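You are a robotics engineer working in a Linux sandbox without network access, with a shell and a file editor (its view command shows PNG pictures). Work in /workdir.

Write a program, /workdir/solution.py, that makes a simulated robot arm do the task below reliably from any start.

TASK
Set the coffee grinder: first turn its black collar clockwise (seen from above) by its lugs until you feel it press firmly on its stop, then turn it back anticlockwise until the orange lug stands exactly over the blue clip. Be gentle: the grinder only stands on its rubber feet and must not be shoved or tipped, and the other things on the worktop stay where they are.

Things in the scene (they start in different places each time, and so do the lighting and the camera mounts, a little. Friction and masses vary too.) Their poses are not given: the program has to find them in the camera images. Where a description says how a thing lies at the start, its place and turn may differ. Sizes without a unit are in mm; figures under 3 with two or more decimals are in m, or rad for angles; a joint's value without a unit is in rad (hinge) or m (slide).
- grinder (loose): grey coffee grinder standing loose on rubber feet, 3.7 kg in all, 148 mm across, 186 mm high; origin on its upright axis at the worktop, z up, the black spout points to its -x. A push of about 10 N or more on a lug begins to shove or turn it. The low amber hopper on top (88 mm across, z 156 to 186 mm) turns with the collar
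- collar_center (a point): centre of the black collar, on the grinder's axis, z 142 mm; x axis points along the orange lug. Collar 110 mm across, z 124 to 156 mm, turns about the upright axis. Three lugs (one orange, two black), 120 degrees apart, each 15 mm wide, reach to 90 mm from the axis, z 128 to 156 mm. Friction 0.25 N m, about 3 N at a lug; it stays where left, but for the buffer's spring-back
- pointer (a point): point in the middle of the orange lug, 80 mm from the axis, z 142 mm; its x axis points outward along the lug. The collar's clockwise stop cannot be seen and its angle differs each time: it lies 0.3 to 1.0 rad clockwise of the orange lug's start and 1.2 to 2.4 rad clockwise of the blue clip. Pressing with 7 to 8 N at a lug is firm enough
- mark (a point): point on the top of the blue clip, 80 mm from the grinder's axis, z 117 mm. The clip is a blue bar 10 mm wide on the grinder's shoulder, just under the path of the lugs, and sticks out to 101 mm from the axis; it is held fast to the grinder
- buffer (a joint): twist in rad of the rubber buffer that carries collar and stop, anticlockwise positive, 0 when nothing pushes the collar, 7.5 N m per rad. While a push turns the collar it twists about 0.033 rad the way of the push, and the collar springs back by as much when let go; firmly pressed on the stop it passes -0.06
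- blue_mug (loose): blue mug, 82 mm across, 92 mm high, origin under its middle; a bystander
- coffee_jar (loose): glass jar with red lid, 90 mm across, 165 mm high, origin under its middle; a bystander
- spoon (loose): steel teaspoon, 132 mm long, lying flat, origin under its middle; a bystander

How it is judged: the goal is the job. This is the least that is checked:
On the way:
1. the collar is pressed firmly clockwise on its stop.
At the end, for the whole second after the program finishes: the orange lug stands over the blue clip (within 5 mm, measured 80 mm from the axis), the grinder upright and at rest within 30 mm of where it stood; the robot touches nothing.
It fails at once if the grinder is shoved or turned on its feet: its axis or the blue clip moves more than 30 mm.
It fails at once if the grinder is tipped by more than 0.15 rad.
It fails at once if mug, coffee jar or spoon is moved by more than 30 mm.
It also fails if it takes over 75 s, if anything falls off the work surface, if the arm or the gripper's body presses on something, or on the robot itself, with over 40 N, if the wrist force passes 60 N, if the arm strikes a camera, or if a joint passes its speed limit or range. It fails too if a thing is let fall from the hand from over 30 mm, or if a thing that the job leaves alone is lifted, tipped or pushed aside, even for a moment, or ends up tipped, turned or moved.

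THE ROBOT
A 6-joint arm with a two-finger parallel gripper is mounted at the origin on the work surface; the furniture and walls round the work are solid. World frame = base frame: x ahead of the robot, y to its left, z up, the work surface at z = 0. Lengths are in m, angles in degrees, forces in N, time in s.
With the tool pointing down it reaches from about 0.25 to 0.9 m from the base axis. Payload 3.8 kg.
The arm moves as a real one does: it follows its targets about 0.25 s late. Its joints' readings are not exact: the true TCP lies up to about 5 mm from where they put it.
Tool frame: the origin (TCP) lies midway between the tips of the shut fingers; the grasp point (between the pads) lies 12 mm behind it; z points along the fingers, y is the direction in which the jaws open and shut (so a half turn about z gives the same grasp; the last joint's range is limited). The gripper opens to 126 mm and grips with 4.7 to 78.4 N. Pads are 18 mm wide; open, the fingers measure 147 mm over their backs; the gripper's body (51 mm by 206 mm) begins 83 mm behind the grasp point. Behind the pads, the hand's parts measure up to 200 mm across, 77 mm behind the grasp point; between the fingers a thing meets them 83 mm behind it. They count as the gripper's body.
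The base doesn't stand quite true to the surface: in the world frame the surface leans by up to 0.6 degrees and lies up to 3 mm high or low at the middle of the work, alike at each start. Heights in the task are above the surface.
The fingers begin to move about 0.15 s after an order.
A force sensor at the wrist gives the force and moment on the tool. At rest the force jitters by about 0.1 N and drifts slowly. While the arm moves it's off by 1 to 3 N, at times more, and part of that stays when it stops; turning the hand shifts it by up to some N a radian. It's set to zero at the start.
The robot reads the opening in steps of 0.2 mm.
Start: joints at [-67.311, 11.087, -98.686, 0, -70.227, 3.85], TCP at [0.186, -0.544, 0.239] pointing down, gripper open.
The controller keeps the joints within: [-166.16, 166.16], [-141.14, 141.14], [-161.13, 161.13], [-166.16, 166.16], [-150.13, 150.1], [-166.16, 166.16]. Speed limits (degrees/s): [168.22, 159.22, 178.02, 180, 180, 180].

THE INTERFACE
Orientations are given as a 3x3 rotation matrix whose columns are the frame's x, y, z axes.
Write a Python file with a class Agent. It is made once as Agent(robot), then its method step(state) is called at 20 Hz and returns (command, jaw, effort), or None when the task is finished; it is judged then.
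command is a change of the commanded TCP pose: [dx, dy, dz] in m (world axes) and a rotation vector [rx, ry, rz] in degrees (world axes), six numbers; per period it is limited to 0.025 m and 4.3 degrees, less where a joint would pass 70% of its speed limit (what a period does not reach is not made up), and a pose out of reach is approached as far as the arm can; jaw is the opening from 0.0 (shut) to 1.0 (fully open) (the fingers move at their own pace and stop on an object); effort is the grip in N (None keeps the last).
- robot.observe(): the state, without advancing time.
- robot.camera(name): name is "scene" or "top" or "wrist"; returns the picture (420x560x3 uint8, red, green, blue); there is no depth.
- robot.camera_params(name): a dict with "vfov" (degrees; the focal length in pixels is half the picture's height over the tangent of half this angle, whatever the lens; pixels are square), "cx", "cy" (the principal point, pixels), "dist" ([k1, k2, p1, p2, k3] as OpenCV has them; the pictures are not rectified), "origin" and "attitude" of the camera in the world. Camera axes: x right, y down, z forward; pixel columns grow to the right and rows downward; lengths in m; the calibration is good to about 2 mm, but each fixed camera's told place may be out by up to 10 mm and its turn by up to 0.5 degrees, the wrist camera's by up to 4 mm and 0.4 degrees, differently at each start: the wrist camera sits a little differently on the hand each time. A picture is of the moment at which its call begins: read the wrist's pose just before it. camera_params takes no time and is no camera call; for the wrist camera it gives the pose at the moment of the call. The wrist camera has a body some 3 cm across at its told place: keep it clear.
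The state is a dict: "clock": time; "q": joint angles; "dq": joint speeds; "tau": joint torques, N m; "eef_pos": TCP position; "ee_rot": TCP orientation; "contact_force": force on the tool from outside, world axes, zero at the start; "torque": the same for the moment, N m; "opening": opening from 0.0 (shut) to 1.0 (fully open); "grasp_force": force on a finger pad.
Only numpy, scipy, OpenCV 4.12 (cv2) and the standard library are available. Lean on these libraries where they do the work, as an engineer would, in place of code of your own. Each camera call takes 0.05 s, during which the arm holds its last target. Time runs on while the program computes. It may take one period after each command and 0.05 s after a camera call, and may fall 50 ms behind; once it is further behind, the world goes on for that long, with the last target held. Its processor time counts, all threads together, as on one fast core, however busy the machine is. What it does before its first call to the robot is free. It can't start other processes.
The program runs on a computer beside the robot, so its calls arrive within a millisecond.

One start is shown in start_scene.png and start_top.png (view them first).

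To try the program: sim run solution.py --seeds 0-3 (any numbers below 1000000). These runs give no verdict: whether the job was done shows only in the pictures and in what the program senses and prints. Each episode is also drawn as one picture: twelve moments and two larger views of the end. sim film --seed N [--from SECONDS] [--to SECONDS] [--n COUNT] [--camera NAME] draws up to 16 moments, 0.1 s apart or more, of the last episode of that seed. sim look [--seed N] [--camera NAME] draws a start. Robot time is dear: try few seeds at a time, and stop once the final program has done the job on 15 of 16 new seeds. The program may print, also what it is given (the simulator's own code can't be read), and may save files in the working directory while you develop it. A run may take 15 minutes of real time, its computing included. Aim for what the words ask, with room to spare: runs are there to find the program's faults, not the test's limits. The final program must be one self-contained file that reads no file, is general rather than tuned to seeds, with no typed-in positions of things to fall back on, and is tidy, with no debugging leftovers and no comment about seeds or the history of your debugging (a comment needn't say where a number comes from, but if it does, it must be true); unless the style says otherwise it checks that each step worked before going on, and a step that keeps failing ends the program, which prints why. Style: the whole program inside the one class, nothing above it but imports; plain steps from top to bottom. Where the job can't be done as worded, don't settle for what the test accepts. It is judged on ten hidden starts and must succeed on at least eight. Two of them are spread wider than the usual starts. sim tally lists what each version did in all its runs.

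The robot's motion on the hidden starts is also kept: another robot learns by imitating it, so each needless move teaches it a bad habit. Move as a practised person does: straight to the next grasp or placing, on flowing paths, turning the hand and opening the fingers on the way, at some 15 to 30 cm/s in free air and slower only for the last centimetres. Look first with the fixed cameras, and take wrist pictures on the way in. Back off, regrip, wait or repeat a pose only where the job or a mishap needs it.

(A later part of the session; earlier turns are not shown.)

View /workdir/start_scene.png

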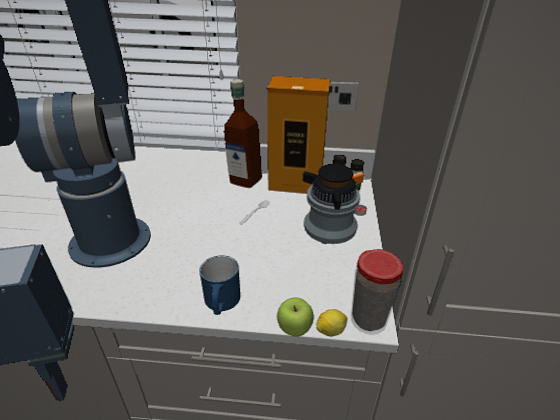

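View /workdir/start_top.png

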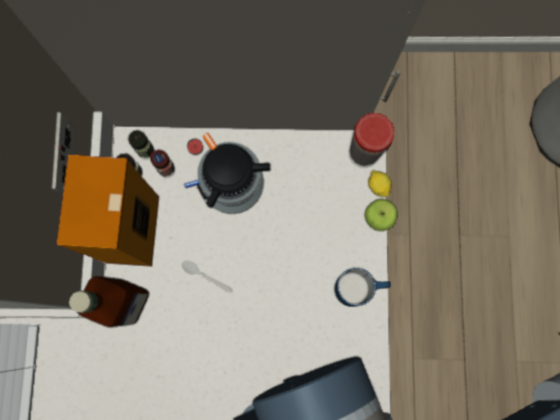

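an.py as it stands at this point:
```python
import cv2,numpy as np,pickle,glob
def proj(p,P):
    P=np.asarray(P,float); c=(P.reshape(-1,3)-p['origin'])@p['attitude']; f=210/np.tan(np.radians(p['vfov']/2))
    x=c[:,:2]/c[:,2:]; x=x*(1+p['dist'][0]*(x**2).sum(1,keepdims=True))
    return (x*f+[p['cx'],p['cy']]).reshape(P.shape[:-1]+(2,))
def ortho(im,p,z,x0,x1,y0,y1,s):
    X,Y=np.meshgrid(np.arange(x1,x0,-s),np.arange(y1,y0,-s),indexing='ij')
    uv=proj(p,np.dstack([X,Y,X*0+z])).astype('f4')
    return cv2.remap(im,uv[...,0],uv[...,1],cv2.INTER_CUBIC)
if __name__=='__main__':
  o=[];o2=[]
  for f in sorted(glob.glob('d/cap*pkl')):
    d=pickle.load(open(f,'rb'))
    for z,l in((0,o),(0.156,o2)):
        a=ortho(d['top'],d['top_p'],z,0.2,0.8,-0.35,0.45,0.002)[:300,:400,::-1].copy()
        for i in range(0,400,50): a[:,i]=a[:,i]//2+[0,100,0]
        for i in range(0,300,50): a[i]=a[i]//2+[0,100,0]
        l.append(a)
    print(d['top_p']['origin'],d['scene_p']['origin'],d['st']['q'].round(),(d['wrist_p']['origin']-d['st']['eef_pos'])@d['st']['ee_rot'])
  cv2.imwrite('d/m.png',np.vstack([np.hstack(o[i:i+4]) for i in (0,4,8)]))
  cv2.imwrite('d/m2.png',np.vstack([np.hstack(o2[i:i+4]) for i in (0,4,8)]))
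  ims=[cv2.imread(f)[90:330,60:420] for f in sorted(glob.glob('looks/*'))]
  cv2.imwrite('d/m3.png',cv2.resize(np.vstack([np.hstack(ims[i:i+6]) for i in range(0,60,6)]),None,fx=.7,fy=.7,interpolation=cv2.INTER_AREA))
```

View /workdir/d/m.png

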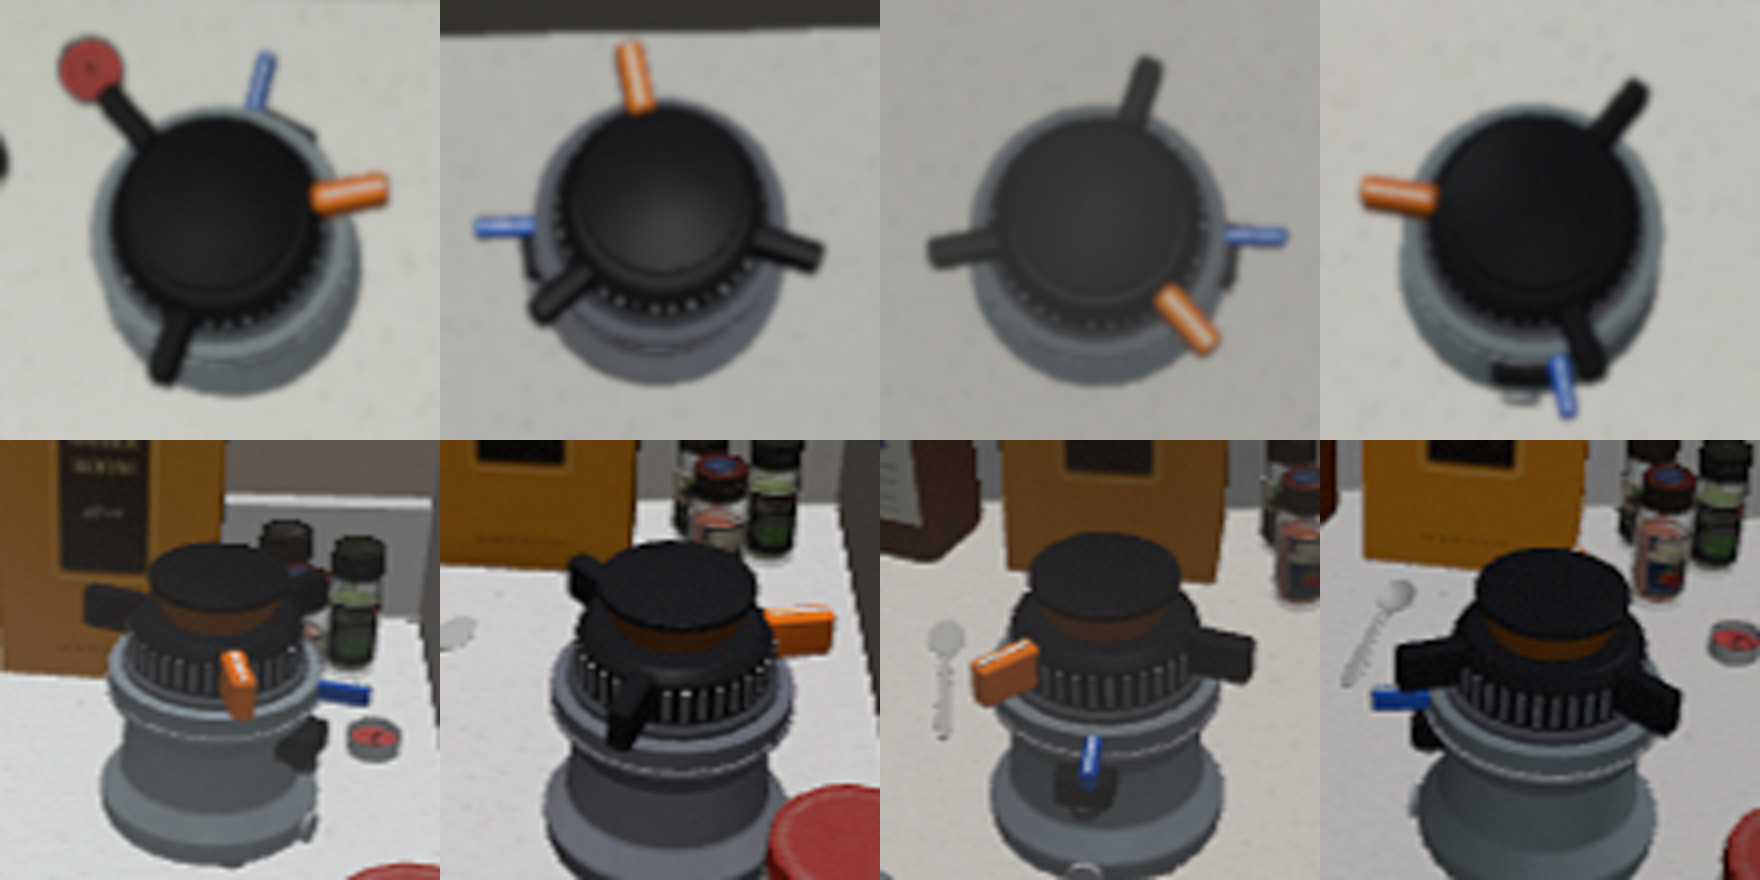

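```bash
cd /workdir; cat > probe.py <<'E'
import numpy as np, pickle, cv2
from scipy.spatial.transform import Rotation as Rot
def proj(p,P):
    P=np.asarray(P,float); c=(P.reshape(-1,3)-p['origin'])@p['attitude']; f=210/np.tan(np.radians(p['vfov']/2))
    x=c[:,:2]/c[:,2:]; x=x*(1+p['dist'][0]*(x**2).sum(1,keepdims=True))
    return (x*f+[p['cx'],p['cy']]).reshape(P.shape[:-1]+(2,))
class Agent:
    def __init__(s, robot):
        s.r=robot; s.log=[]; s.pics=[]; s.g=s.run(); s.jaw=1
    def pic(s,n='wrist'):
        st=s.r.observe(); p=s.r.camera_params(n); s.pics.append((n,st,p,s.r.camera(n)))
    def step(s, st):
        s.st=st
        c=next(s.g,None)
        if c is None: pickle.dump((s.log,s.pics),open('/workdir/d/probe.pkl','wb'))
        return c
    def go(s,p,yaw):
        R=Rot.from_euler('z',yaw).as_matrix()@np.diag([1,-1,-1.])
        c=np.r_[p-s.p,Rot.from_matrix(R@s.R.T).as_rotvec(degrees=True)]
        s.p,s.R=p,R; s.log.append((s.st,p,yaw))
        return c,s.jaw,5
    def run(s):
        s.p,s.R=s.st['eef_pos'],s.st['ee_rot']
        s.pic('top'); s.pic('scene')
        c=np.array([.48,.013]); a=np.radians(-132.)
        P=lambda a,z:np.r_[c+.078*np.array([np.cos(a),np.sin(a)]),z]
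        p0=s.p; y0=np.arctan2(s.R[1,0],s.R[0,0]); s.jaw=.36
        for i in range(1,61):
            u=i/60;u=u*u*(3-2*u)
            if i>40 and i%4==0: s.pic()
            yield s.go(p0+(P(a,.22)-p0)*u,y0+(a+np.pi-y0)*u)
        for i in range(10): yield s.go(P(a,.22),a+np.pi)
        s.pic()
        for i in range(1,21):
            if i%7==0: s.pic()
            yield s.go(P(a,.22-.083*i/20),a+np.pi)
        for i in range(14): yield s.go(P(a,.137),a+np.pi)
        s.pic(); f0=s.st['contact_force']
        for i in range(220):
            a-=.008
            yield s.go(P(a,.137),a+np.pi)
            f=(s.st['contact_force']-f0)@[-np.sin(a),np.cos(a),0]
            if f>6.: break
        a+=.016
        for i in range(16): yield s.go(P(a,.137),a+np.pi)
        s.pic()
        for i in range(90):
            a+=.025
            if i%15==14: s.pic()
            yield s.go(P(a,.137),a+np.pi)
        for i in range(14): yield s.go(P(a,.137),a+np.pi)
        s.pic(); a-=.15
        for i in range(14): yield s.go(P(a,.137),a+np.pi)
        s.pic()
        for i in range(1,21): yield s.go(P(a,.137+.08*i/20),a+np.pi)
        for i in range(8): yield s.go(P(a,.217),a+np.pi)
        s.pic(); s.pic('top'); s.pic('scene')
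E
python3 -c "
from an import *
d=pickle.load(open(sorted(glob.glob('d/cap*pkl'))[6],'rb'))
a=ortho(d['top'],d['top_p'],.156,.36,.6,-.107,.133,.0004)[...,::-1].copy()
a[300]=255;a[:,300]=255;cv2.imwrite('d/m.png',a)"
```

View /workdir/d/m.png

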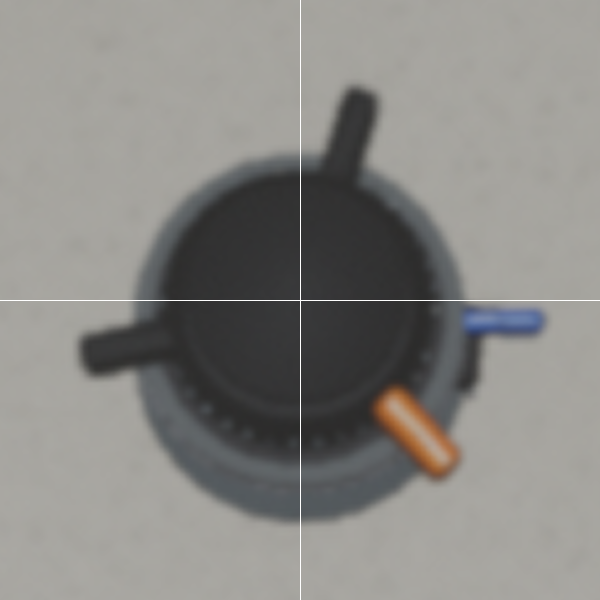

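```bash
cd /workdir; sed -i 's/\[.48,.013\]/[.478,.014]/; s/-132\./-137.5/' probe.py; sim run probe.py --seeds 6-6; cat > an3.py <<'E'
from an import *
log,pics=pickle.load(open('d/probe.pkl','rb'))
ims=[p[3][...,::-1] for p in pics[2:]]
print(len(ims))
while len(ims)%4: ims.append(ims[0]*0)
cv2.imwrite('d/m.png',cv2.resize(np.vstack([np.hstack(ims[i:i+4]) for i in range(0,len(ims),4)]),None,fx=.75,fy=.75,interpolation=cv2.INTER_AREA))
c=np.array([.478,.014])
for i,(st,p,yaw) in enumerate(log):
    if i>85 and (i<230 or i%3==0) or i%6==0:
        R=st['ee_rot'];q=st['eef_pos'][:2]-c
        print(i,'%.2f'%st['clock'],'cmd %.3f act %.3f yaw %.3f r %.4f z %.4f'%(yaw,np.arctan2(-q[1],-q[0]),np.arctan2(R[1,0],R[0,0]),np.hypot(*q),st['eef_pos'][2]),(st['contact_force']@R).round(2),(st['torque']@R).round(3),round(st['grasp_force'],2),round(st['opening'],3))
E
python3 an3.py; python3 -c "import matplotlib"
```

View /workdir/d/m.png

```text
seed 6: ran (22.65 s)
  peaks (forces smoothed over 0.04 s; joint_speed as a share of its limit): {'wrist_N': 12.3, 'joint_speed': 0.23}
seed 6 drawn, picture: /workdir/pics/film_13_6.png
1 run
21
0 0.00 cmd -1.240 act 1.087 yaw -1.242 r 0.6296 z 0.2374 [0. 0. 0.] [ 0.006  0.001 -0.004] 0.0 1.001
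6 0.40 cmd -1.167 act 1.087 yaw -1.236 r 0.6291 z 0.2387 [ 0.08 -0.02  0.08] [-0.007  0.028  0.015] 0.0 0.808
12 0.70 cmd -1.003 act 1.085 yaw -1.154 r 0.6056 z 0.2377 [ 0.21  0.41 -0.4 ] [-0.036  0.017 -0.015] 0.0 0.372
18 1.00 cmd -0.771 act 1.083 yaw -0.987 r 0.5586 z 0.2366 [-0.63  0.4  -0.28] [-0.021  0.006 -0.006] 0.0 0.359
24 1.30 cmd -0.496 act 1.076 yaw -0.756 r 0.4938 z 0.2347 [ 0.33 -0.43  0.03] [-0.014 -0.013  0.005] 0.0 0.359
30 1.60 cmd -0.201 act 1.066 yaw -0.483 r 0.4171 z 0.2324 [-1.44  2.13 -0.98] [-0.025 -0.019  0.003] 0.0 0.359
36 1.90 cmd 0.091 act 1.051 yaw -0.190 r 0.3354 z 0.2298 [-1.78  0.19  0.36] [ 0.002 -0.027  0.021] 0.0 0.359
42 2.20 cmd 0.354 act 1.024 yaw 0.099 r 0.2551 z 0.2273 [-1.71 -0.09  1.49] [ 0.004 -0.044  0.03 ] 0.0 0.359
48 2.60 cmd 0.566 act 0.956 yaw 0.406 r 0.1705 z 0.2258 [-1.3   0.25 -1.09] [ 0.021 -0.006  0.037] 0.0 0.359
54 2.95 cmd 0.703 act 0.861 yaw 0.591 r 0.1214 z 0.2226 [-2.39 -0.66  0.88] [ 0.026 -0.036  0.046] 0.0 0.359
60 3.35 cmd 0.742 act 0.784 yaw 0.716 r 0.0858 z 0.2212 [-1.21 -0.59 -0.25] [ 0.025 -0.032  0.058] 0.0 0.359
66 3.65 cmd 0.742 act 0.759 yaw 0.740 r 0.0794 z 0.2211 [-1.94 -0.06  0.34] [ 0.013 -0.041  0.052] 0.0 0.359
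72 4.00 cmd 0.742 act 0.752 yaw 0.741 r 0.0784 z 0.2211 [-1.93 -0.39  0.12] [ 0.017 -0.051  0.066] 0.0 0.359
78 4.35 cmd 0.742 act 0.768 yaw 0.742 r 0.0769 z 0.2048 [-1.18 -1.01 -0.06] [ 0.023 -0.057  0.04 ] 0.0 0.359
84 4.70 cmd 0.742 act 0.755 yaw 0.742 r 0.0780 z 0.1784 [-1.98 -0.42 -0.24] [ 0.001 -0.051  0.061] 0.0 0.359
86 4.80 cmd 0.742 act 0.751 yaw 0.742 r 0.0784 z 0.1713 [-1.55 -0.25 -0.29] [ 0.028 -0.06   0.055] 0.0 0.359
87 4.85 cmd 0.742 act 0.752 yaw 0.742 r 0.0782 z 0.1681 [-1.44 -0.53 -0.19] [ 0.007 -0.048  0.053] 0.0 0.359
88 4.90 cmd 0.742 act 0.754 yaw 0.742 r 0.0781 z 0.1648 [-1.37 -0.81  0.08] [ 0.014 -0.051  0.07 ] 0.0 0.359
89 4.95 cmd 0.742 act 0.755 yaw 0.742 r 0.0780 z 0.1612 [-1.66 -0.6  -0.34] [ 0.008 -0.055  0.06 ] 0.0 0.359
90 5.00 cmd 0.742 act 0.755 yaw 0.742 r 0.0780 z 0.1574 [-1.57 -0.41 -0.31] [ 0.019 -0.068  0.069] 0.0 0.359
91 5.05 cmd 0.742 act 0.755 yaw 0.742 r 0.0780 z 0.1533 [-1.87 -0.44 -0.34] [ 0.011 -0.051  0.061] 0.0 0.359
92 5.10 cmd 0.742 act 0.753 yaw 0.742 r 0.0782 z 0.1492 [-1.56  0.45  0.3 ] [-0.001 -0.035  0.053] 0.0 0.359
93 5.15 cmd 0.742 act 0.749 yaw 0.742 r 0.0785 z 0.1455 [-1.34 -0.32  0.83] [ 0.018 -0.055  0.06 ] 0.0 0.359
94 5.20 cmd 0.742 act 0.746 yaw 0.742 r 0.0788 z 0.1427 [-2.12 -0.52  0.38] [ 0.012 -0.065  0.067] 0.0 0.359
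95 5.25 cmd 0.742 act 0.745 yaw 0.742 r 0.0789 z 0.1408 [-2.07 -0.5   0.39] [ 0.006 -0.076  0.058] 0.0 0.359
96 5.30 cmd 0.742 act 0.746 yaw 0.742 r 0.0787 z 0.1397 [-1.81 -0.65  0.17] [ 0.017 -0.057  0.062] 0.0 0.359
97 5.35 cmd 0.742 act 0.749 yaw 0.742 r 0.0785 z 0.1393 [-1.86 -0.68 -0.1 ] [ 0.013 -0.06   0.076] 0.0 0.359
98 5.40 cmd 0.742 act 0.752 yaw 0.742 r 0.0783 z 0.1391 [-1.83 -0.73 -0.45] [ 0.025 -0.049  0.069] 0.0 0.359
99 5.45 cmd 0.742 act 0.753 yaw 0.742 r 0.0782 z 0.1389 [-1.67 -0.59 -0.48] [ 0.002 -0.063  0.063] 0.0 0.359
100 5.50 cmd 0.742 act 0.754 yaw 0.742 r 0.0781 z 0.1389 [-1.63 -0.63 -0.57] [ 0.012 -0.065  0.07 ] 0.0 0.359
101 5.55 cmd 0.742 act 0.755 yaw 0.742 r 0.0781 z 0.1388 [-1.87 -0.63 -0.68] [ 0.001 -0.059  0.067] 0.0 0.359
102 5.60 cmd 0.742 act 0.754 yaw 0.742 r 0.0781 z 0.1386 [-2.05 -0.66 -0.34] [-0.009 -0.068  0.067] 0.0 0.359
103 5.65 cmd 0.742 act 0.753 yaw 0.742 r 0.0782 z 0.1385 [-1.75 -0.49 -0.4 ] [ 0.006 -0.06   0.069] 0.0 0.359
104 5.70 cmd 0.734 act 0.753 yaw 0.742 r 0.0782 z 0.1384 [-1.73 -0.71 -0.35] [-0.    -0.048  0.058] 0.0 0.359
105 5.80 cmd 0.726 act 0.753 yaw 0.742 r 0.0782 z 0.1383 [-1.93 -0.42 -0.21] [ 0.014 -0.059  0.063] 0.0 0.359
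106 5.85 cmd 0.718 act 0.752 yaw 0.742 r 0.0782 z 0.1382 [-1.95 -0.3  -0.44] [ 0.01  -0.051  0.058] 0.0 0.359
107 5.90 cmd 0.710 act 0.752 yaw 0.742 r 0.0783 z 0.1382 [-1.61 -0.5  -0.23] [-0.002 -0.048  0.058] 0.0 0.359
108 5.95 cmd 0.702 act 0.749 yaw 0.738 r 0.0784 z 0.1380 [-1.39 -0.5  -0.15] [ 0.007 -0.043  0.055] 0.0 0.359
109 6.00 cmd 0.694 act 0.743 yaw 0.734 r 0.0784 z 0.1378 [-1.63 -0.58  0.06] [ 0.02  -0.041  0.056] 0.0 0.359
110 6.05 cmd 0.686 act 0.736 yaw 0.728 r 0.0785 z 0.1374 [-1.59 -0.59 -0.4 ] [ 0.016 -0.03   0.052] 0.0 0.359
111 6.10 cmd 0.678 act 0.727 yaw 0.721 r 0.0786 z 0.1371 [-1.97 -0.57 -0.52] [ 0.015 -0.054  0.061] 0.0 0.359
112 6.15 cmd 0.670 act 0.718 yaw 0.714 r 0.0787 z 0.1367 [-1.44 -0.59 -0.31] [ 0.009 -0.038  0.045] 0.0 0.359
113 6.20 cmd 0.662 act 0.709 yaw 0.707 r 0.0788 z 0.1363 [-1.69 -0.52 -0.39] [-0.01  -0.034  0.047] 0.0 0.359
114 6.25 cmd 0.654 act 0.700 yaw 0.699 r 0.0789 z 0.1359 [-1.42 -0.6  -0.77] [ 0.002 -0.037  0.047] 0.0 0.359
115 6.30 cmd 0.646 act 0.692 yaw 0.692 r 0.0790 z 0.1356 [-1.6  -0.53 -0.03] [ 0.006 -0.039  0.053] 0.0 0.359
116 6.35 cmd 0.638 act 0.684 yaw 0.684 r 0.0789 z 0.1358 [-1.52 -0.5  -0.02] [ 0.015 -0.042  0.063] 0.0 0.359
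117 6.40 cmd 0.630 act 0.678 yaw 0.676 r 0.0788 z 0.1362 [-2.27 -0.69  0.29] [ 0.015 -0.045  0.072] 0.0 0.359
118 6.45 cmd 0.622 act 0.672 yaw 0.668 r 0.0786 z 0.1367 [-2.25 -0.19  0.03] [ 0.017 -0.06   0.066] 0.0 0.359
119 6.50 cmd 0.614 act 0.666 yaw 0.660 r 0.0784 z 0.1371 [-1.98 -0.38  0.35] [ 0.019 -0.039  0.056] 0.0 0.359
120 6.55 cmd 0.606 act 0.659 yaw 0.652 r 0.0783 z 0.1375 [-2.31 -0.18 -0.06] [ 0.027 -0.049  0.069] 0.0 0.359
121 6.60 cmd 0.598 act 0.652 yaw 0.644 r 0.0782 z 0.1377 [-1.71  0.06  0.2 ] [ 0.012 -0.034  0.043] 0.0 0.359
122 6.65 cmd 0.590 act 0.645 yaw 0.636 r 0.0781 z 0.1379 [-2.14 -0.31  0.53] [ 0.024 -0.044  0.065] 0.0 0.359
123 6.70 cmd 0.582 act 0.637 yaw 0.628 r 0.0781 z 0.1380 [-1.53 -0.07  0.47] [ 0.    -0.038  0.043] 0.0 0.359
124 6.75 cmd 0.574 act 0.629 yaw 0.620 r 0.0781 z 0.1380 [-1.23 -0.41  0.15] [ 0.006 -0.046  0.055] 0.0 0.359
125 6.80 cmd 0.566 act 0.621 yaw 0.611 r 0.0781 z 0.1380 [-1.36 -0.26 -0.11] [ 0.01  -0.033  0.049] 0.0 0.359
126 6.85 cmd 0.558 act 0.613 yaw 0.603 r 0.0781 z 0.1380 [-1.48 -0.35 -0.04] [ 0.003 -0.05   0.039] 0.0 0.359
127 6.90 cmd 0.550 act 0.605 yaw 0.595 r 0.0780 z 0.1380 [-1.96  0.09 -0.15] [ 0.005 -0.05   0.05 ] 0.0 0.359
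128 6.95 cmd 0.542 act 0.597 yaw 0.587 r 0.0780 z 0.1380 [-1.53 -0.33 -0.45] [ 0.019 -0.043  0.045] 0.0 0.359
129 7.00 cmd 0.534 act 0.589 yaw 0.579 r 0.0780 z 0.1381 [-2.1  -0.3  -0.18] [-0.001 -0.06   0.052] 0.0 0.359
130 7.05 cmd 0.526 act 0.582 yaw 0.571 r 0.0780 z 0.1381 [-1.71 -0.2  -0.04] [-0.097 -0.005  0.06 ] 0.27 0.359
131 7.10 cmd 0.518 act 0.574 yaw 0.563 r 0.0779 z 0.1381 [-1.67  0.63  0.33] [-0.211  0.026  0.046] 0.52 0.359
132 7.15 cmd 0.510 act 0.566 yaw 0.555 r 0.0779 z 0.1381 [-1.26  1.67  0.64] [-0.306  0.075  0.036] 0.77 0.361
133 7.20 cmd 0.502 act 0.559 yaw 0.547 r 0.0778 z 0.1381 [-0.97  2.26  1.18] [-0.406  0.115  0.023] 1.01 0.361
134 7.25 cmd 0.494 act 0.551 yaw 0.539 r 0.0778 z 0.1382 [-0.59  2.37  1.63] [-0.503  0.186  0.023] 1.26 0.361
135 7.30 cmd 0.486 act 0.543 yaw 0.531 r 0.0778 z 0.1382 [-0.45  2.33  0.87] [-0.519  0.191  0.015] 1.3 0.361
136 7.35 cmd 0.478 act 0.535 yaw 0.523 r 0.0778 z 0.1381 [-0.78  2.38  1.33] [-0.524  0.201  0.013] 1.3 0.361
137 7.40 cmd 0.470 act 0.527 yaw 0.515 r 0.0778 z 0.1381 [-0.12  2.62  1.08] [-0.515  0.225  0.007] 1.29 0.361
138 7.45 cmd 0.462 act 0.518 yaw 0.507 r 0.0778 z 0.1381 [-0.4   2.38  1.41] [-0.486  0.235 -0.001] 1.28 0.361
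139 7.50 cmd 0.454 act 0.510 yaw 0.499 r 0.0778 z 0.1381 [-0.64  2.8   1.75] [-0.509  0.226  0.005] 1.28 0.361
140 7.55 cmd 0.446 act 0.502 yaw 0.491 r 0.0777 z 0.1381 [-0.37  2.91  1.66] [-0.506  0.241  0.002] 1.28 0.361
141 7.60 cmd 0.438 act 0.494 yaw 0.483 r 0.0777 z 0.1381 [-0.44  2.78  1.63] [-0.509  0.239 -0.01 ] 1.27 0.361
142 7.65 cmd 0.430 act 0.486 yaw 0.475 r 0.0777 z 0.1381 [-0.05  2.57  1.51] [-0.502  0.257 -0.015] 1.27 0.361
143 7.70 cmd 0.422 act 0.478 yaw 0.467 r 0.0777 z 0.1381 [0.19 2.13 0.95] [-0.495  0.255 -0.003] 1.27 0.361
144 7.75 cmd 0.414 act 0.469 yaw 0.459 r 0.0777 z 0.1381 [0.11 2.68 1.48] [-0.495  0.265 -0.003] 1.27 0.361
145 7.80 cmd 0.406 act 0.462 yaw 0.451 r 0.0777 z 0.1381 [-0.37  2.53  1.37] [-0.498  0.262  0.005] 1.26 0.361
146 7.85 cmd 0.398 act 0.453 yaw 0.443 r 0.0777 z 0.1381 [-0.08  2.19  1.26] [-0.485  0.267  0.007] 1.26 0.361
147 7.90 cmd 0.390 act 0.445 yaw 0.435 r 0.0776 z 0.1381 [-0.32  2.66  1.13] [-0.508  0.254  0.005] 1.26 0.361
148 7.95 cmd 0.382 act 0.437 yaw 0.427 r 0.0776 z 0.1381 [-0.28  2.69  1.12] [-0.491  0.259  0.006] 1.26 0.361
149 8.00 cmd 0.374 act 0.429 yaw 0.419 r 0.0776 z 0.1381 [-0.06  2.91  1.55] [-0.508  0.273 -0.013] 1.26 0.361
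150 8.05 cmd 0.366 act 0.421 yaw 0.411 r 0.0776 z 0.1381 [-0.29  2.67  1.68] [-0.507  0.268  0.002] 1.26 0.361
151 8.10 cmd 0.358 act 0.413 yaw 0.403 r 0.0776 z 0.1381 [-0.68  2.71  1.35] [-0.514  0.26   0.004] 1.26 0.361
152 8.15 cmd 0.350 act 0.405 yaw 0.395 r 0.0776 z 0.1381 [-0.69  2.56  1.28] [-0.499  0.26   0.016] 1.26 0.361
153 8.20 cmd 0.342 act 0.397 yaw 0.387 r 0.0776 z 0.1380 [-0.36  2.91  1.51] [-0.498  0.266  0.001] 1.26 0.361
154 8.25 cmd 0.334 act 0.389 yaw 0.379 r 0.0776 z 0.1381 [0.38 2.63 2.37] [-0.485  0.282 -0.009] 1.26 0.361
155 8.30 cmd 0.326 act 0.381 yaw 0.371 r 0.0775 z 0.1381 [-0.28  2.53  2.13] [-0.481  0.281 -0.005] 1.26 0.361
156 8.35 cmd 0.318 act 0.372 yaw 0.363 r 0.0775 z 0.1381 [-0.23  2.63  1.39] [-0.474  0.272 -0.008] 1.26 0.361
157 8.40 cmd 0.310 act 0.365 yaw 0.355 r 0.0775 z 0.1380 [-0.06  2.41  1.61] [-0.498  0.261  0.009] 1.26 0.361
158 8.45 cmd 0.302 act 0.356 yaw 0.347 r 0.0775 z 0.1380 [-0.15  2.33  1.49] [-0.494  0.25   0.002] 1.26 0.361
159 8.50 cmd 0.294 act 0.348 yaw 0.339 r 0.0775 z 0.1380 [-0.21  2.36  1.68] [-0.504  0.256 -0.006] 1.26 0.361
160 8.55 cmd 0.286 act 0.340 yaw 0.331 r 0.0775 z 0.1381 [-0.33  2.61  1.37] [-0.509  0.247 -0.   ] 1.27 0.361
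161 8.60 cmd 0.278 act 0.332 yaw 0.323 r 0.0775 z 0.1380 [-0.38  2.33  1.42] [-0.503  0.245 -0.012] 1.27 0.361
162 8.65 cmd 0.270 act 0.324 yaw 0.315 r 0.0774 z 0.1380 [0.03 2.31 1.38] [-0.482  0.25   0.001] 1.27 0.361
163 8.70 cmd 0.262 act 0.316 yaw 0.307 r 0.0774 z 0.1380 [-0.04  2.58  1.11] [-0.502  0.248 -0.012] 1.28 0.361
164 8.75 cmd 0.254 act 0.308 yaw 0.299 r 0.0774 z 0.1380 [-0.33  2.63  1.19] [-0.497  0.236 -0.012] 1.28 0.361
165 8.80 cmd 0.246 act 0.299 yaw 0.291 r 0.0774 z 0.1380 [-0.36  2.62  1.88] [-0.506  0.223  0.011] 1.28 0.361
166 8.85 cmd 0.238 act 0.291 yaw 0.283 r 0.0774 z 0.1380 [-0.62  2.82  1.24] [-0.513  0.211  0.011] 1.29 0.361
167 8.90 cmd 0.230 act 0.283 yaw 0.275 r 0.0774 z 0.1380 [-0.55  3.12  1.52] [-0.525  0.21  -0.009] 1.29 0.361
168 8.95 cmd 0.222 act 0.275 yaw 0.267 r 0.0774 z 0.1380 [-0.39  2.07  1.66] [-0.492  0.214 -0.001] 1.29 0.361
169 9.00 cmd 0.214 act 0.267 yaw 0.259 r 0.0773 z 0.1380 [0.03 2.22 1.41] [-0.503  0.204 -0.003] 1.3 0.361
170 9.05 cmd 0.206 act 0.259 yaw 0.251 r 0.0774 z 0.1380 [-0.25  2.87  1.66] [-0.498  0.209  0.001] 1.3 0.361
171 9.10 cmd 0.198 act 0.251 yaw 0.243 r 0.0774 z 0.1380 [-0.3   2.96  1.86] [-0.522  0.199  0.008] 1.31 0.361
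172 9.15 cmd 0.190 act 0.242 yaw 0.235 r 0.0776 z 0.1380 [-0.05  2.48  1.48] [-0.48   0.35  -0.017] 1.18 0.361
173 9.20 cmd 0.182 act 0.233 yaw 0.227 r 0.0776 z 0.1381 [0.23 3.06 1.8 ] [-0.462  0.352 -0.023] 1.19 0.361
174 9.25 cmd 0.174 act 0.225 yaw 0.219 r 0.0776 z 0.1381 [0.22 3.2  1.79] [-0.489  0.359 -0.025] 1.21 0.361
175 9.30 cmd 0.166 act 0.217 yaw 0.211 r 0.0776 z 0.1381 [0.67 3.28 1.62] [-0.487  0.367 -0.046] 1.2 0.361
176 9.35 cmd 0.158 act 0.209 yaw 0.203 r 0.0777 z 0.1381 [0.93 2.95 2.18] [-0.465  0.382 -0.041] 1.18 0.361
177 9.40 cmd 0.150 act 0.201 yaw 0.195 r 0.0777 z 0.1381 [0.8  3.26 1.83] [-0.47   0.381 -0.026] 1.19 0.361
178 9.45 cmd 0.142 act 0.193 yaw 0.187 r 0.0777 z 0.1381 [0.7  2.85 1.88] [-0.468  0.391 -0.043] 1.17 0.361
179 9.50 cmd 0.134 act 0.184 yaw 0.179 r 0.0777 z 0.1381 [0.45 3.17 1.57] [-0.473  0.359 -0.027] 1.18 0.361
180 9.55 cmd 0.126 act 0.176 yaw 0.171 r 0.0777 z 0.1381 [0.69 2.44 1.24] [-0.483  0.405 -0.033] 1.16 0.361
181 9.60 cmd 0.118 act 0.168 yaw 0.163 r 0.0777 z 0.1381 [1.04 2.63 1.36] [-0.458  0.416 -0.023] 1.16 0.361
182 9.65 cmd 0.110 act 0.160 yaw 0.155 r 0.0778 z 0.1380 [1.03 2.43 1.5 ] [-0.469  0.413 -0.027] 1.16 0.361
183 9.70 cmd 0.102 act 0.152 yaw 0.147 r 0.0778 z 0.1381 [0.85 2.62 1.58] [-0.468  0.409 -0.029] 1.16 0.361
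184 9.75 cmd 0.094 act 0.144 yaw 0.139 r 0.0778 z 0.1380 [0.57 2.99 1.55] [-0.469  0.429 -0.037] 1.15 0.361
185 9.80 cmd 0.086 act 0.136 yaw 0.131 r 0.0778 z 0.1380 [0.96 2.72 1.05] [-0.451  0.423 -0.021] 1.15 0.361
186 9.85 cmd 0.078 act 0.133 yaw 0.123 r 0.0778 z 0.1381 [0.43 2.55 1.62] [-0.471  0.393 -0.02 ] 1.16 0.361
187 9.90 cmd 0.070 act 0.126 yaw 0.116 r 0.0778 z 0.1381 [0.49 1.93 1.32] [-0.455  0.396 -0.022] 1.16 0.361
188 9.95 cmd 0.062 act 0.118 yaw 0.108 r 0.0778 z 0.1381 [0.4  2.64 1.88] [-0.456  0.398 -0.022] 1.17 0.361
189 10.00 cmd 0.054 act 0.110 yaw 0.100 r 0.0778 z 0.1381 [0.54 2.15 1.68] [-0.443  0.381 -0.011] 1.17 0.361
190 10.05 cmd 0.046 act 0.102 yaw 0.092 r 0.0778 z 0.1381 [0.77 2.15 0.98] [-0.454  0.368 -0.014] 1.18 0.361
191 10.10 cmd 0.038 act 0.093 yaw 0.083 r 0.0778 z 0.1381 [0.31 2.16 0.68] [-0.471  0.353 -0.002] 1.18 0.361
192 10.15 cmd 0.030 act 0.085 yaw 0.075 r 0.0778 z 0.1381 [0.71 2.7  0.71] [-0.478  0.347 -0.021] 1.19 0.361
193 10.20 cmd 0.022 act 0.077 yaw 0.067 r 0.0778 z 0.1381 [0.58 3.01 0.98] [-0.487  0.349 -0.027] 1.19 0.361
194 10.25 cmd 0.014 act 0.069 yaw 0.059 r 0.0778 z 0.1381 [0.58 2.88 1.17] [-0.484  0.35  -0.024] 1.2 0.361
195 10.30 cmd 0.006 act 0.061 yaw 0.051 r 0.0778 z 0.1381 [0.54 3.04 1.21] [-0.492  0.33  -0.018] 1.21 0.361
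196 10.35 cmd -0.002 act 0.053 yaw 0.043 r 0.0778 z 0.1381 [-0.12  2.56  1.49] [-0.506  0.313 -0.01 ] 1.21 0.361
197 10.40 cmd -0.010 act 0.045 yaw 0.035 r 0.0778 z 0.1381 [-0.37  2.92  1.19] [-0.498  0.305 -0.005] 1.22 0.361
198 10.45 cmd -0.018 act 0.037 yaw 0.027 r 0.0778 z 0.1381 [0.1  2.53 1.29] [-0.488  0.297 -0.014] 1.23 0.361
199 10.50 cmd -0.026 act 0.029 yaw 0.019 r 0.0778 z 0.1381 [0.34 2.4  0.95] [-0.493  0.293 -0.016] 1.23 0.361
200 10.55 cmd -0.034 act 0.021 yaw 0.011 r 0.0778 z 0.1380 [0.43 2.57 1.16] [-0.496  0.289 -0.014] 1.23 0.361
201 10.60 cmd -0.042 act 0.012 yaw 0.003 r 0.0778 z 0.1381 [0.2  2.97 1.17] [-0.489  0.308 -0.011] 1.23 0.361
202 10.65 cmd -0.050 act 0.004 yaw -0.005 r 0.0778 z 0.1380 [0.22 3.34 1.26] [-0.489  0.31  -0.015] 1.21 0.361
203 10.70 cmd -0.058 act -0.004 yaw -0.013 r 0.0778 z 0.1380 [0.38 3.09 1.23] [-0.492  0.322 -0.008] 1.2 0.361
204 10.75 cmd -0.066 act -0.012 yaw -0.021 r 0.0779 z 0.1380 [0.11 3.29 1.73] [-0.461  0.356 -0.008] 1.18 0.361
205 10.80 cmd -0.074 act -0.020 yaw -0.029 r 0.0779 z 0.1381 [0.36 2.77 1.8 ] [-0.457  0.362 -0.015] 1.17 0.361
206 10.85 cmd -0.082 act -0.028 yaw -0.037 r 0.0779 z 0.1381 [0.89 2.92 1.25] [-0.469  0.394 -0.041] 1.17 0.361
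207 10.90 cmd -0.090 act -0.036 yaw -0.045 r 0.0780 z 0.1381 [0.68 3.24 1.16] [-0.451  0.394 -0.024] 1.15 0.361
208 10.95 cmd -0.098 act -0.044 yaw -0.053 r 0.0780 z 0.1381 [0.04 3.01 1.26] [-0.456  0.377 -0.031] 1.15 0.361
209 11.00 cmd -0.106 act -0.052 yaw -0.061 r 0.0781 z 0.1381 [0.94 2.82 0.82] [-0.461  0.422 -0.04 ] 1.13 0.361
210 11.05 cmd -0.114 act -0.060 yaw -0.069 r 0.0781 z 0.1381 [0.51 2.8  0.89] [-0.46   0.433 -0.035] 1.13 0.361
211 11.10 cmd -0.122 act -0.063 yaw -0.076 r 0.0781 z 0.1381 [0.61 3.03 1.28] [-0.482  0.396 -0.034] 1.15 0.361
212 11.15 cmd -0.130 act -0.070 yaw -0.084 r 0.0781 z 0.1381 [1.41 2.51 1.48] [-0.446  0.417 -0.031] 1.13 0.361
213 11.20 cmd -0.138 act -0.078 yaw -0.092 r 0.0782 z 0.1381 [1.73 2.83 1.02] [-0.461  0.414 -0.049] 1.14 0.361
214 11.25 cmd -0.146 act -0.086 yaw -0.100 r 0.0783 z 0.1381 [1.3  2.76 0.98] [-0.462  0.462 -0.06 ] 1.11 0.361
215 11.30 cmd -0.154 act -0.093 yaw -0.108 r 0.0784 z 0.1381 [0.99 3.02 0.65] [-0.466  0.448 -0.059] 1.11 0.361
216 11.35 cmd -0.162 act -0.102 yaw -0.116 r 0.0785 z 0.1382 [1.38 2.66 0.53] [-0.473  0.477 -0.038] 1.1 0.361
217 11.40 cmd -0.170 act -0.109 yaw -0.124 r 0.0786 z 0.1381 [0.93 2.66 0.34] [-0.473  0.444 -0.037] 1.11 0.361
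218 11.45 cmd -0.178 act -0.117 yaw -0.132 r 0.0787 z 0.1381 [1.33 2.57 0.32] [-0.45   0.468 -0.036] 1.1 0.361
219 11.50 cmd -0.186 act -0.124 yaw -0.140 r 0.0787 z 0.1382 [1.36 2.56 0.33] [-0.462  0.465 -0.041] 1.1 0.361
220 11.55 cmd -0.194 act -0.132 yaw -0.148 r 0.0789 z 0.1381 [ 1.29  2.59 -0.09] [-0.463  0.465 -0.03 ] 1.1 0.361
221 11.60 cmd -0.202 act -0.139 yaw -0.156 r 0.0790 z 0.1381 [1.16 2.86 0.47] [-0.459  0.449 -0.045] 1.1 0.361
222 11.65 cmd -0.210 act -0.148 yaw -0.164 r 0.0789 z 0.1383 [0.68 3.29 1.01] [-0.497  0.328 -0.023] 1.2 0.361
223 11.70 cmd -0.218 act -0.156 yaw -0.172 r 0.0787 z 0.1383 [-0.59  3.29  0.15] [-0.613 -0.021  0.025] 1.46 0.361
224 11.75 cmd -0.226 act -0.164 yaw -0.180 r 0.0787 z 0.1382 [-1.41  3.49 -1.14] [-0.675 -0.16   0.022] 1.57 0.361
225 11.80 cmd -0.234 act -0.172 yaw -0.188 r 0.0787 z 0.1381 [-1.82  3.82 -2.09] [-0.74  -0.271  0.028] 1.65 0.361
226 11.85 cmd -0.242 act -0.180 yaw -0.196 r 0.0786 z 0.1381 [-2.7   3.91 -3.04] [-0.815 -0.482  0.067] 1.81 0.361
227 11.90 cmd -0.250 act -0.189 yaw -0.204 r 0.0786 z 0.1380 [-4.21  4.36 -3.38] [-0.865 -0.601  0.079] 1.91 0.361
228 11.95 cmd -0.258 act -0.197 yaw -0.212 r 0.0785 z 0.1380 [-4.02  4.81 -3.22] [-0.898 -0.666  0.079] 1.97 0.361
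229 12.00 cmd -0.266 act -0.205 yaw -0.220 r 0.0785 z 0.1379 [-4.53  4.54 -3.25] [-0.889 -0.657  0.086] 1.95 0.361
231 12.10 cmd -0.282 act -0.221 yaw -0.236 r 0.0784 z 0.1379 [-4.8   4.8  -3.18] [-0.931 -0.739  0.078] 2.02 0.361
234 12.25 cmd -0.306 act -0.245 yaw -0.260 r 0.0784 z 0.1379 [-4.23  5.05 -2.99] [-0.919 -0.747  0.067] 2.02 0.361
237 12.40 cmd -0.330 act -0.269 yaw -0.284 r 0.0785 z 0.1379 [-4.95  4.74 -3.95] [-0.954 -0.786  0.085] 2.05 0.361
240 12.55 cmd -0.354 act -0.292 yaw -0.308 r 0.0785 z 0.1379 [-3.62  5.7  -3.61] [-1.157 -0.678  0.054] 2.57 0.361
243 12.70 cmd -0.346 act -0.315 yaw -0.333 r 0.0786 z 0.1378 [-4.18  7.6  -3.49] [-1.49  -0.629  0.039] 3.39 0.361
246 12.85 cmd -0.346 act -0.329 yaw -0.345 r 0.0786 z 0.1378 [-4.27  8.49 -4.36] [-1.71  -0.708  0.061] 3.89 0.361
249 13.00 cmd -0.346 act -0.329 yaw -0.346 r 0.0786 z 0.1378 [-3.84  8.05 -4.4 ] [-1.696 -0.641  0.048] 3.85 0.361
252 13.15 cmd -0.346 act -0.329 yaw -0.347 r 0.0786 z 0.1378 [-3.67  7.98 -4.11] [-1.694 -0.622  0.045] 3.85 0.361
255 13.30 cmd -0.346 act -0.329 yaw -0.347 r 0.0786 z 0.1378 [-3.65  7.96 -4.08] [-1.695 -0.627  0.055] 3.85 0.361
258 13.45 cmd -0.321 act -0.329 yaw -0.347 r 0.0786 z 0.1378 [-3.58  8.03 -4.17] [-1.688 -0.618  0.051] 3.85 0.361
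261 13.65 cmd -0.246 act -0.329 yaw -0.342 r 0.0786 z 0.1378 [-4.44  8.36 -4.83] [-1.762 -0.814  0.073] 3.96 0.361
264 13.80 cmd -0.171 act -0.322 yaw -0.295 r 0.0789 z 0.1377 [-7.78  8.11 -5.87] [-1.72  -1.528  0.17 ] 3.91 0.361
267 13.95 cmd -0.096 act -0.278 yaw -0.229 r 0.0774 z 0.1377 [-4.31  3.33  0.81] [-0.608 -0.638  0.081] 1.5 0.361
270 14.10 cmd -0.021 act -0.214 yaw -0.158 r 0.0755 z 0.1382 [-1.74  0.19 -0.26] [ 0.011 -0.022  0.031] 0.0 0.359
273 14.30 cmd 0.054 act -0.110 yaw -0.060 r 0.0751 z 0.1382 [-1.54  0.15 -0.65] [-0.013 -0.05   0.036] 0.0 0.359
276 14.45 cmd 0.129 act -0.045 yaw 0.002 r 0.0748 z 0.1382 [-1.95 -0.81  0.15] [ 0.01  -0.042  0.039] 0.0 0.359
279 14.60 cmd 0.204 act 0.026 yaw 0.070 r 0.0746 z 0.1382 [-1.55 -0.08 -0.07] [ 0.006 -0.06   0.05 ] 0.0 0.359
282 14.75 cmd 0.279 act 0.103 yaw 0.143 r 0.0749 z 0.1382 [-1.71  0.19 -0.05] [ 0.008 -0.045  0.028] 0.0 0.359
285 14.90 cmd 0.354 act 0.180 yaw 0.217 r 0.0756 z 0.1383 [ 0.43 -2.79 -0.26] [0.497 0.446 0.116] 1.16 0.361
288 15.10 cmd 0.429 act 0.277 yaw 0.315 r 0.0772 z 0.1383 [ 1.09 -2.64  0.31] [0.462 0.432 0.094] 1.16 0.361
291 15.25 cmd 0.504 act 0.340 yaw 0.378 r 0.0773 z 0.1385 [ 1.08 -2.68  1.09] [0.466 0.44  0.103] 1.15 0.361
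294 15.40 cmd 0.579 act 0.407 yaw 0.446 r 0.0771 z 0.1384 [ 1.19 -2.92  0.96] [0.5   0.401 0.108] 1.18 0.361
297 15.55 cmd 0.654 act 0.480 yaw 0.518 r 0.0770 z 0.1384 [ 0.04 -2.86  0.69] [0.519 0.317 0.102] 1.24 0.361
300 15.70 cmd 0.729 act 0.555 yaw 0.592 r 0.0770 z 0.1384 [ 0.2  -3.69 -0.6 ] [0.566 0.241 0.086] 1.31 0.361
303 15.90 cmd 0.804 act 0.655 yaw 0.691 r 0.0769 z 0.1384 [-1.38 -3.32 -0.82] [ 0.662 -0.008  0.067] 1.49 0.361
306 16.05 cmd 0.879 act 0.717 yaw 0.753 r 0.0769 z 0.1383 [-2.29 -4.14 -3.17] [ 0.732 -0.115  0.09 ] 1.56 0.361
309 16.20 cmd 0.954 act 0.785 yaw 0.821 r 0.0768 z 0.1384 [-3.75 -3.41 -3.58] [ 0.828 -0.34   0.044] 1.76 0.361
312 16.35 cmd 1.029 act 0.857 yaw 0.894 r 0.0767 z 0.1383 [-3.72 -4.84 -3.42] [ 0.871 -0.458  0.039] 1.86 0.361
315 16.50 cmd 1.104 act 0.933 yaw 0.968 r 0.0766 z 0.1382 [-4.04 -4.85 -2.88] [ 0.912 -0.597  0.002] 1.98 0.361
318 16.70 cmd 1.179 act 1.034 yaw 1.066 r 0.0765 z 0.1380 [-5.65 -4.55 -3.04] [ 0.967 -0.824 -0.004] 2.16 0.361
321 16.85 cmd 1.254 act 1.098 yaw 1.128 r 0.0764 z 0.1379 [-4.88 -5.24 -3.62] [ 0.988 -0.843  0.012] 2.16 0.361
324 17.00 cmd 1.329 act 1.168 yaw 1.196 r 0.0762 z 0.1379 [-6.59 -5.56 -1.85] [ 1.023 -0.955 -0.008] 2.3 0.361
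327 17.15 cmd 1.404 act 1.245 yaw 1.268 r 0.0761 z 0.1379 [-6.58 -5.81 -2.01] [ 1.046 -1.114 -0.026] 2.39 0.361
330 17.30 cmd 1.479 act 1.325 yaw 1.342 r 0.0759 z 0.1378 [-6.6  -6.53 -1.5 ] [ 1.068 -1.125 -0.027] 2.43 0.361
333 17.50 cmd 1.554 act 1.426 yaw 1.441 r 0.0759 z 0.1378 [-6.62 -5.17 -1.09] [ 1.07  -1.223 -0.034] 2.48 0.361
336 17.65 cmd 1.629 act 1.491 yaw 1.503 r 0.0759 z 0.1378 [-7.01 -6.79 -0.66] [ 1.076 -1.149 -0.025] 2.42 0.361
339 17.80 cmd 1.704 act 1.560 yaw 1.570 r 0.0759 z 0.1378 [-7.19 -5.71 -0.29] [ 1.064 -1.168 -0.031] 2.48 0.361
342 17.95 cmd 1.779 act 1.636 yaw 1.642 r 0.0764 z 0.1379 [-6.85 -6.58  0.07] [ 1.053 -1.119 -0.019] 2.43 0.361
345 18.10 cmd 1.854 act 1.711 yaw 1.714 r 0.0772 z 0.1378 [-4.   -4.75  1.07] [ 0.767 -0.412  0.041] 1.83 0.361
348 18.30 cmd 1.904 act 1.806 yaw 1.808 r 0.0790 z 0.1379 [ 0.57 -3.58 -0.1 ] [0.482 0.452 0.152] 1.12 0.361
351 18.45 cmd 1.904 act 1.862 yaw 1.863 r 0.0794 z 0.1379 [ 0.44 -3.65 -0.12] [0.512 0.355 0.127] 1.19 0.361
354 18.60 cmd 1.904 act 1.889 yaw 1.892 r 0.0795 z 0.1380 [ 0.91 -3.41  0.94] [0.476 0.42  0.138] 1.11 0.361
357 18.75 cmd 1.904 act 1.895 yaw 1.901 r 0.0794 z 0.1380 [-0.26 -3.97  0.57] [0.558 0.187 0.112] 1.3 0.361
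360 18.90 cmd 1.904 act 1.901 yaw 1.903 r 0.0793 z 0.1382 [-2.22 -4.85  0.96] [ 0.669 -0.175  0.086] 1.58 0.361
363 19.10 cmd 1.754 act 1.904 yaw 1.904 r 0.0792 z 0.1382 [-3.45 -5.18  0.52] [ 0.776 -0.442  0.046] 1.8 0.361
366 19.25 cmd 1.754 act 1.893 yaw 1.879 r 0.0788 z 0.1380 [-4.15 -3.75 -0.15] [ 0.547 -0.632  0.015] 1.3 0.361
369 19.40 cmd 1.754 act 1.812 yaw 1.851 r 0.0761 z 0.1372 [-1.16 -1.61 -0.01] [ 0.034 -0.012  0.063] 0.0 0.359
372 19.55 cmd 1.754 act 1.768 yaw 1.838 r 0.0766 z 0.1379 [-1.5  -1.23 -0.  ] [ 0.029 -0.038  0.061] 0.0 0.359
375 19.70 cmd 1.754 act 1.756 yaw 1.831 r 0.0778 z 0.1382 [-1.41 -1.26 -0.34] [ 0.022 -0.05   0.073] 0.0 0.359
378 19.90 cmd 1.754 act 1.755 yaw 1.829 r 0.0784 z 0.1381 [-1.27 -1.49 -0.22] [ 0.034 -0.04   0.059] 0.0 0.359
381 20.05 cmd 1.754 act 1.758 yaw 1.828 r 0.0786 z 0.1407 [-0.81  0.   -0.15] [-0.045 -0.048  0.046] 0.0 0.359
384 20.20 cmd 1.754 act 1.720 yaw 1.828 r 0.0779 z 0.1492 [-1.56 -1.6  -0.27] [ 0.048 -0.045  0.062] 0.0 0.359
387 20.35 cmd 1.754 act 1.753 yaw 1.828 r 0.0785 z 0.1629 [-0.91 -1.59  0.32] [ 0.045 -0.026  0.062] 0.0 0.359
390 20.50 cmd 1.754 act 1.758 yaw 1.828 r 0.0785 z 0.1752 [-1.22 -1.82 -0.42] [ 0.054 -0.047  0.09 ] 0.0 0.359
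393 20.65 cmd 1.754 act 1.757 yaw 1.828 r 0.0785 z 0.1871 [-1.03 -1.42  0.51] [ 0.038 -0.037  0.054] 0.0 0.359
396 20.80 cmd 1.754 act 1.757 yaw 1.828 r 0.0785 z 0.1991 [-1.55 -1.57  0.26] [ 0.031 -0.039  0.069] 0.0 0.359
399 20.95 cmd 1.754 act 1.762 yaw 1.828 r 0.0786 z 0.2107 [-0.92 -1.08 -0.43] [ 0.05  -0.03   0.058] 0.0 0.359
402 21.10 cmd 1.754 act 1.763 yaw 1.828 r 0.0786 z 0.2163 [-2.04 -1.08 -0.33] [ 0.037 -0.038  0.077] 0.0 0.359
Traceback (most recent call last):
  File "<string>", line 1, in <module>
    import matplotlib
ModuleNotFoundError: No module named 'matplotlib'
```

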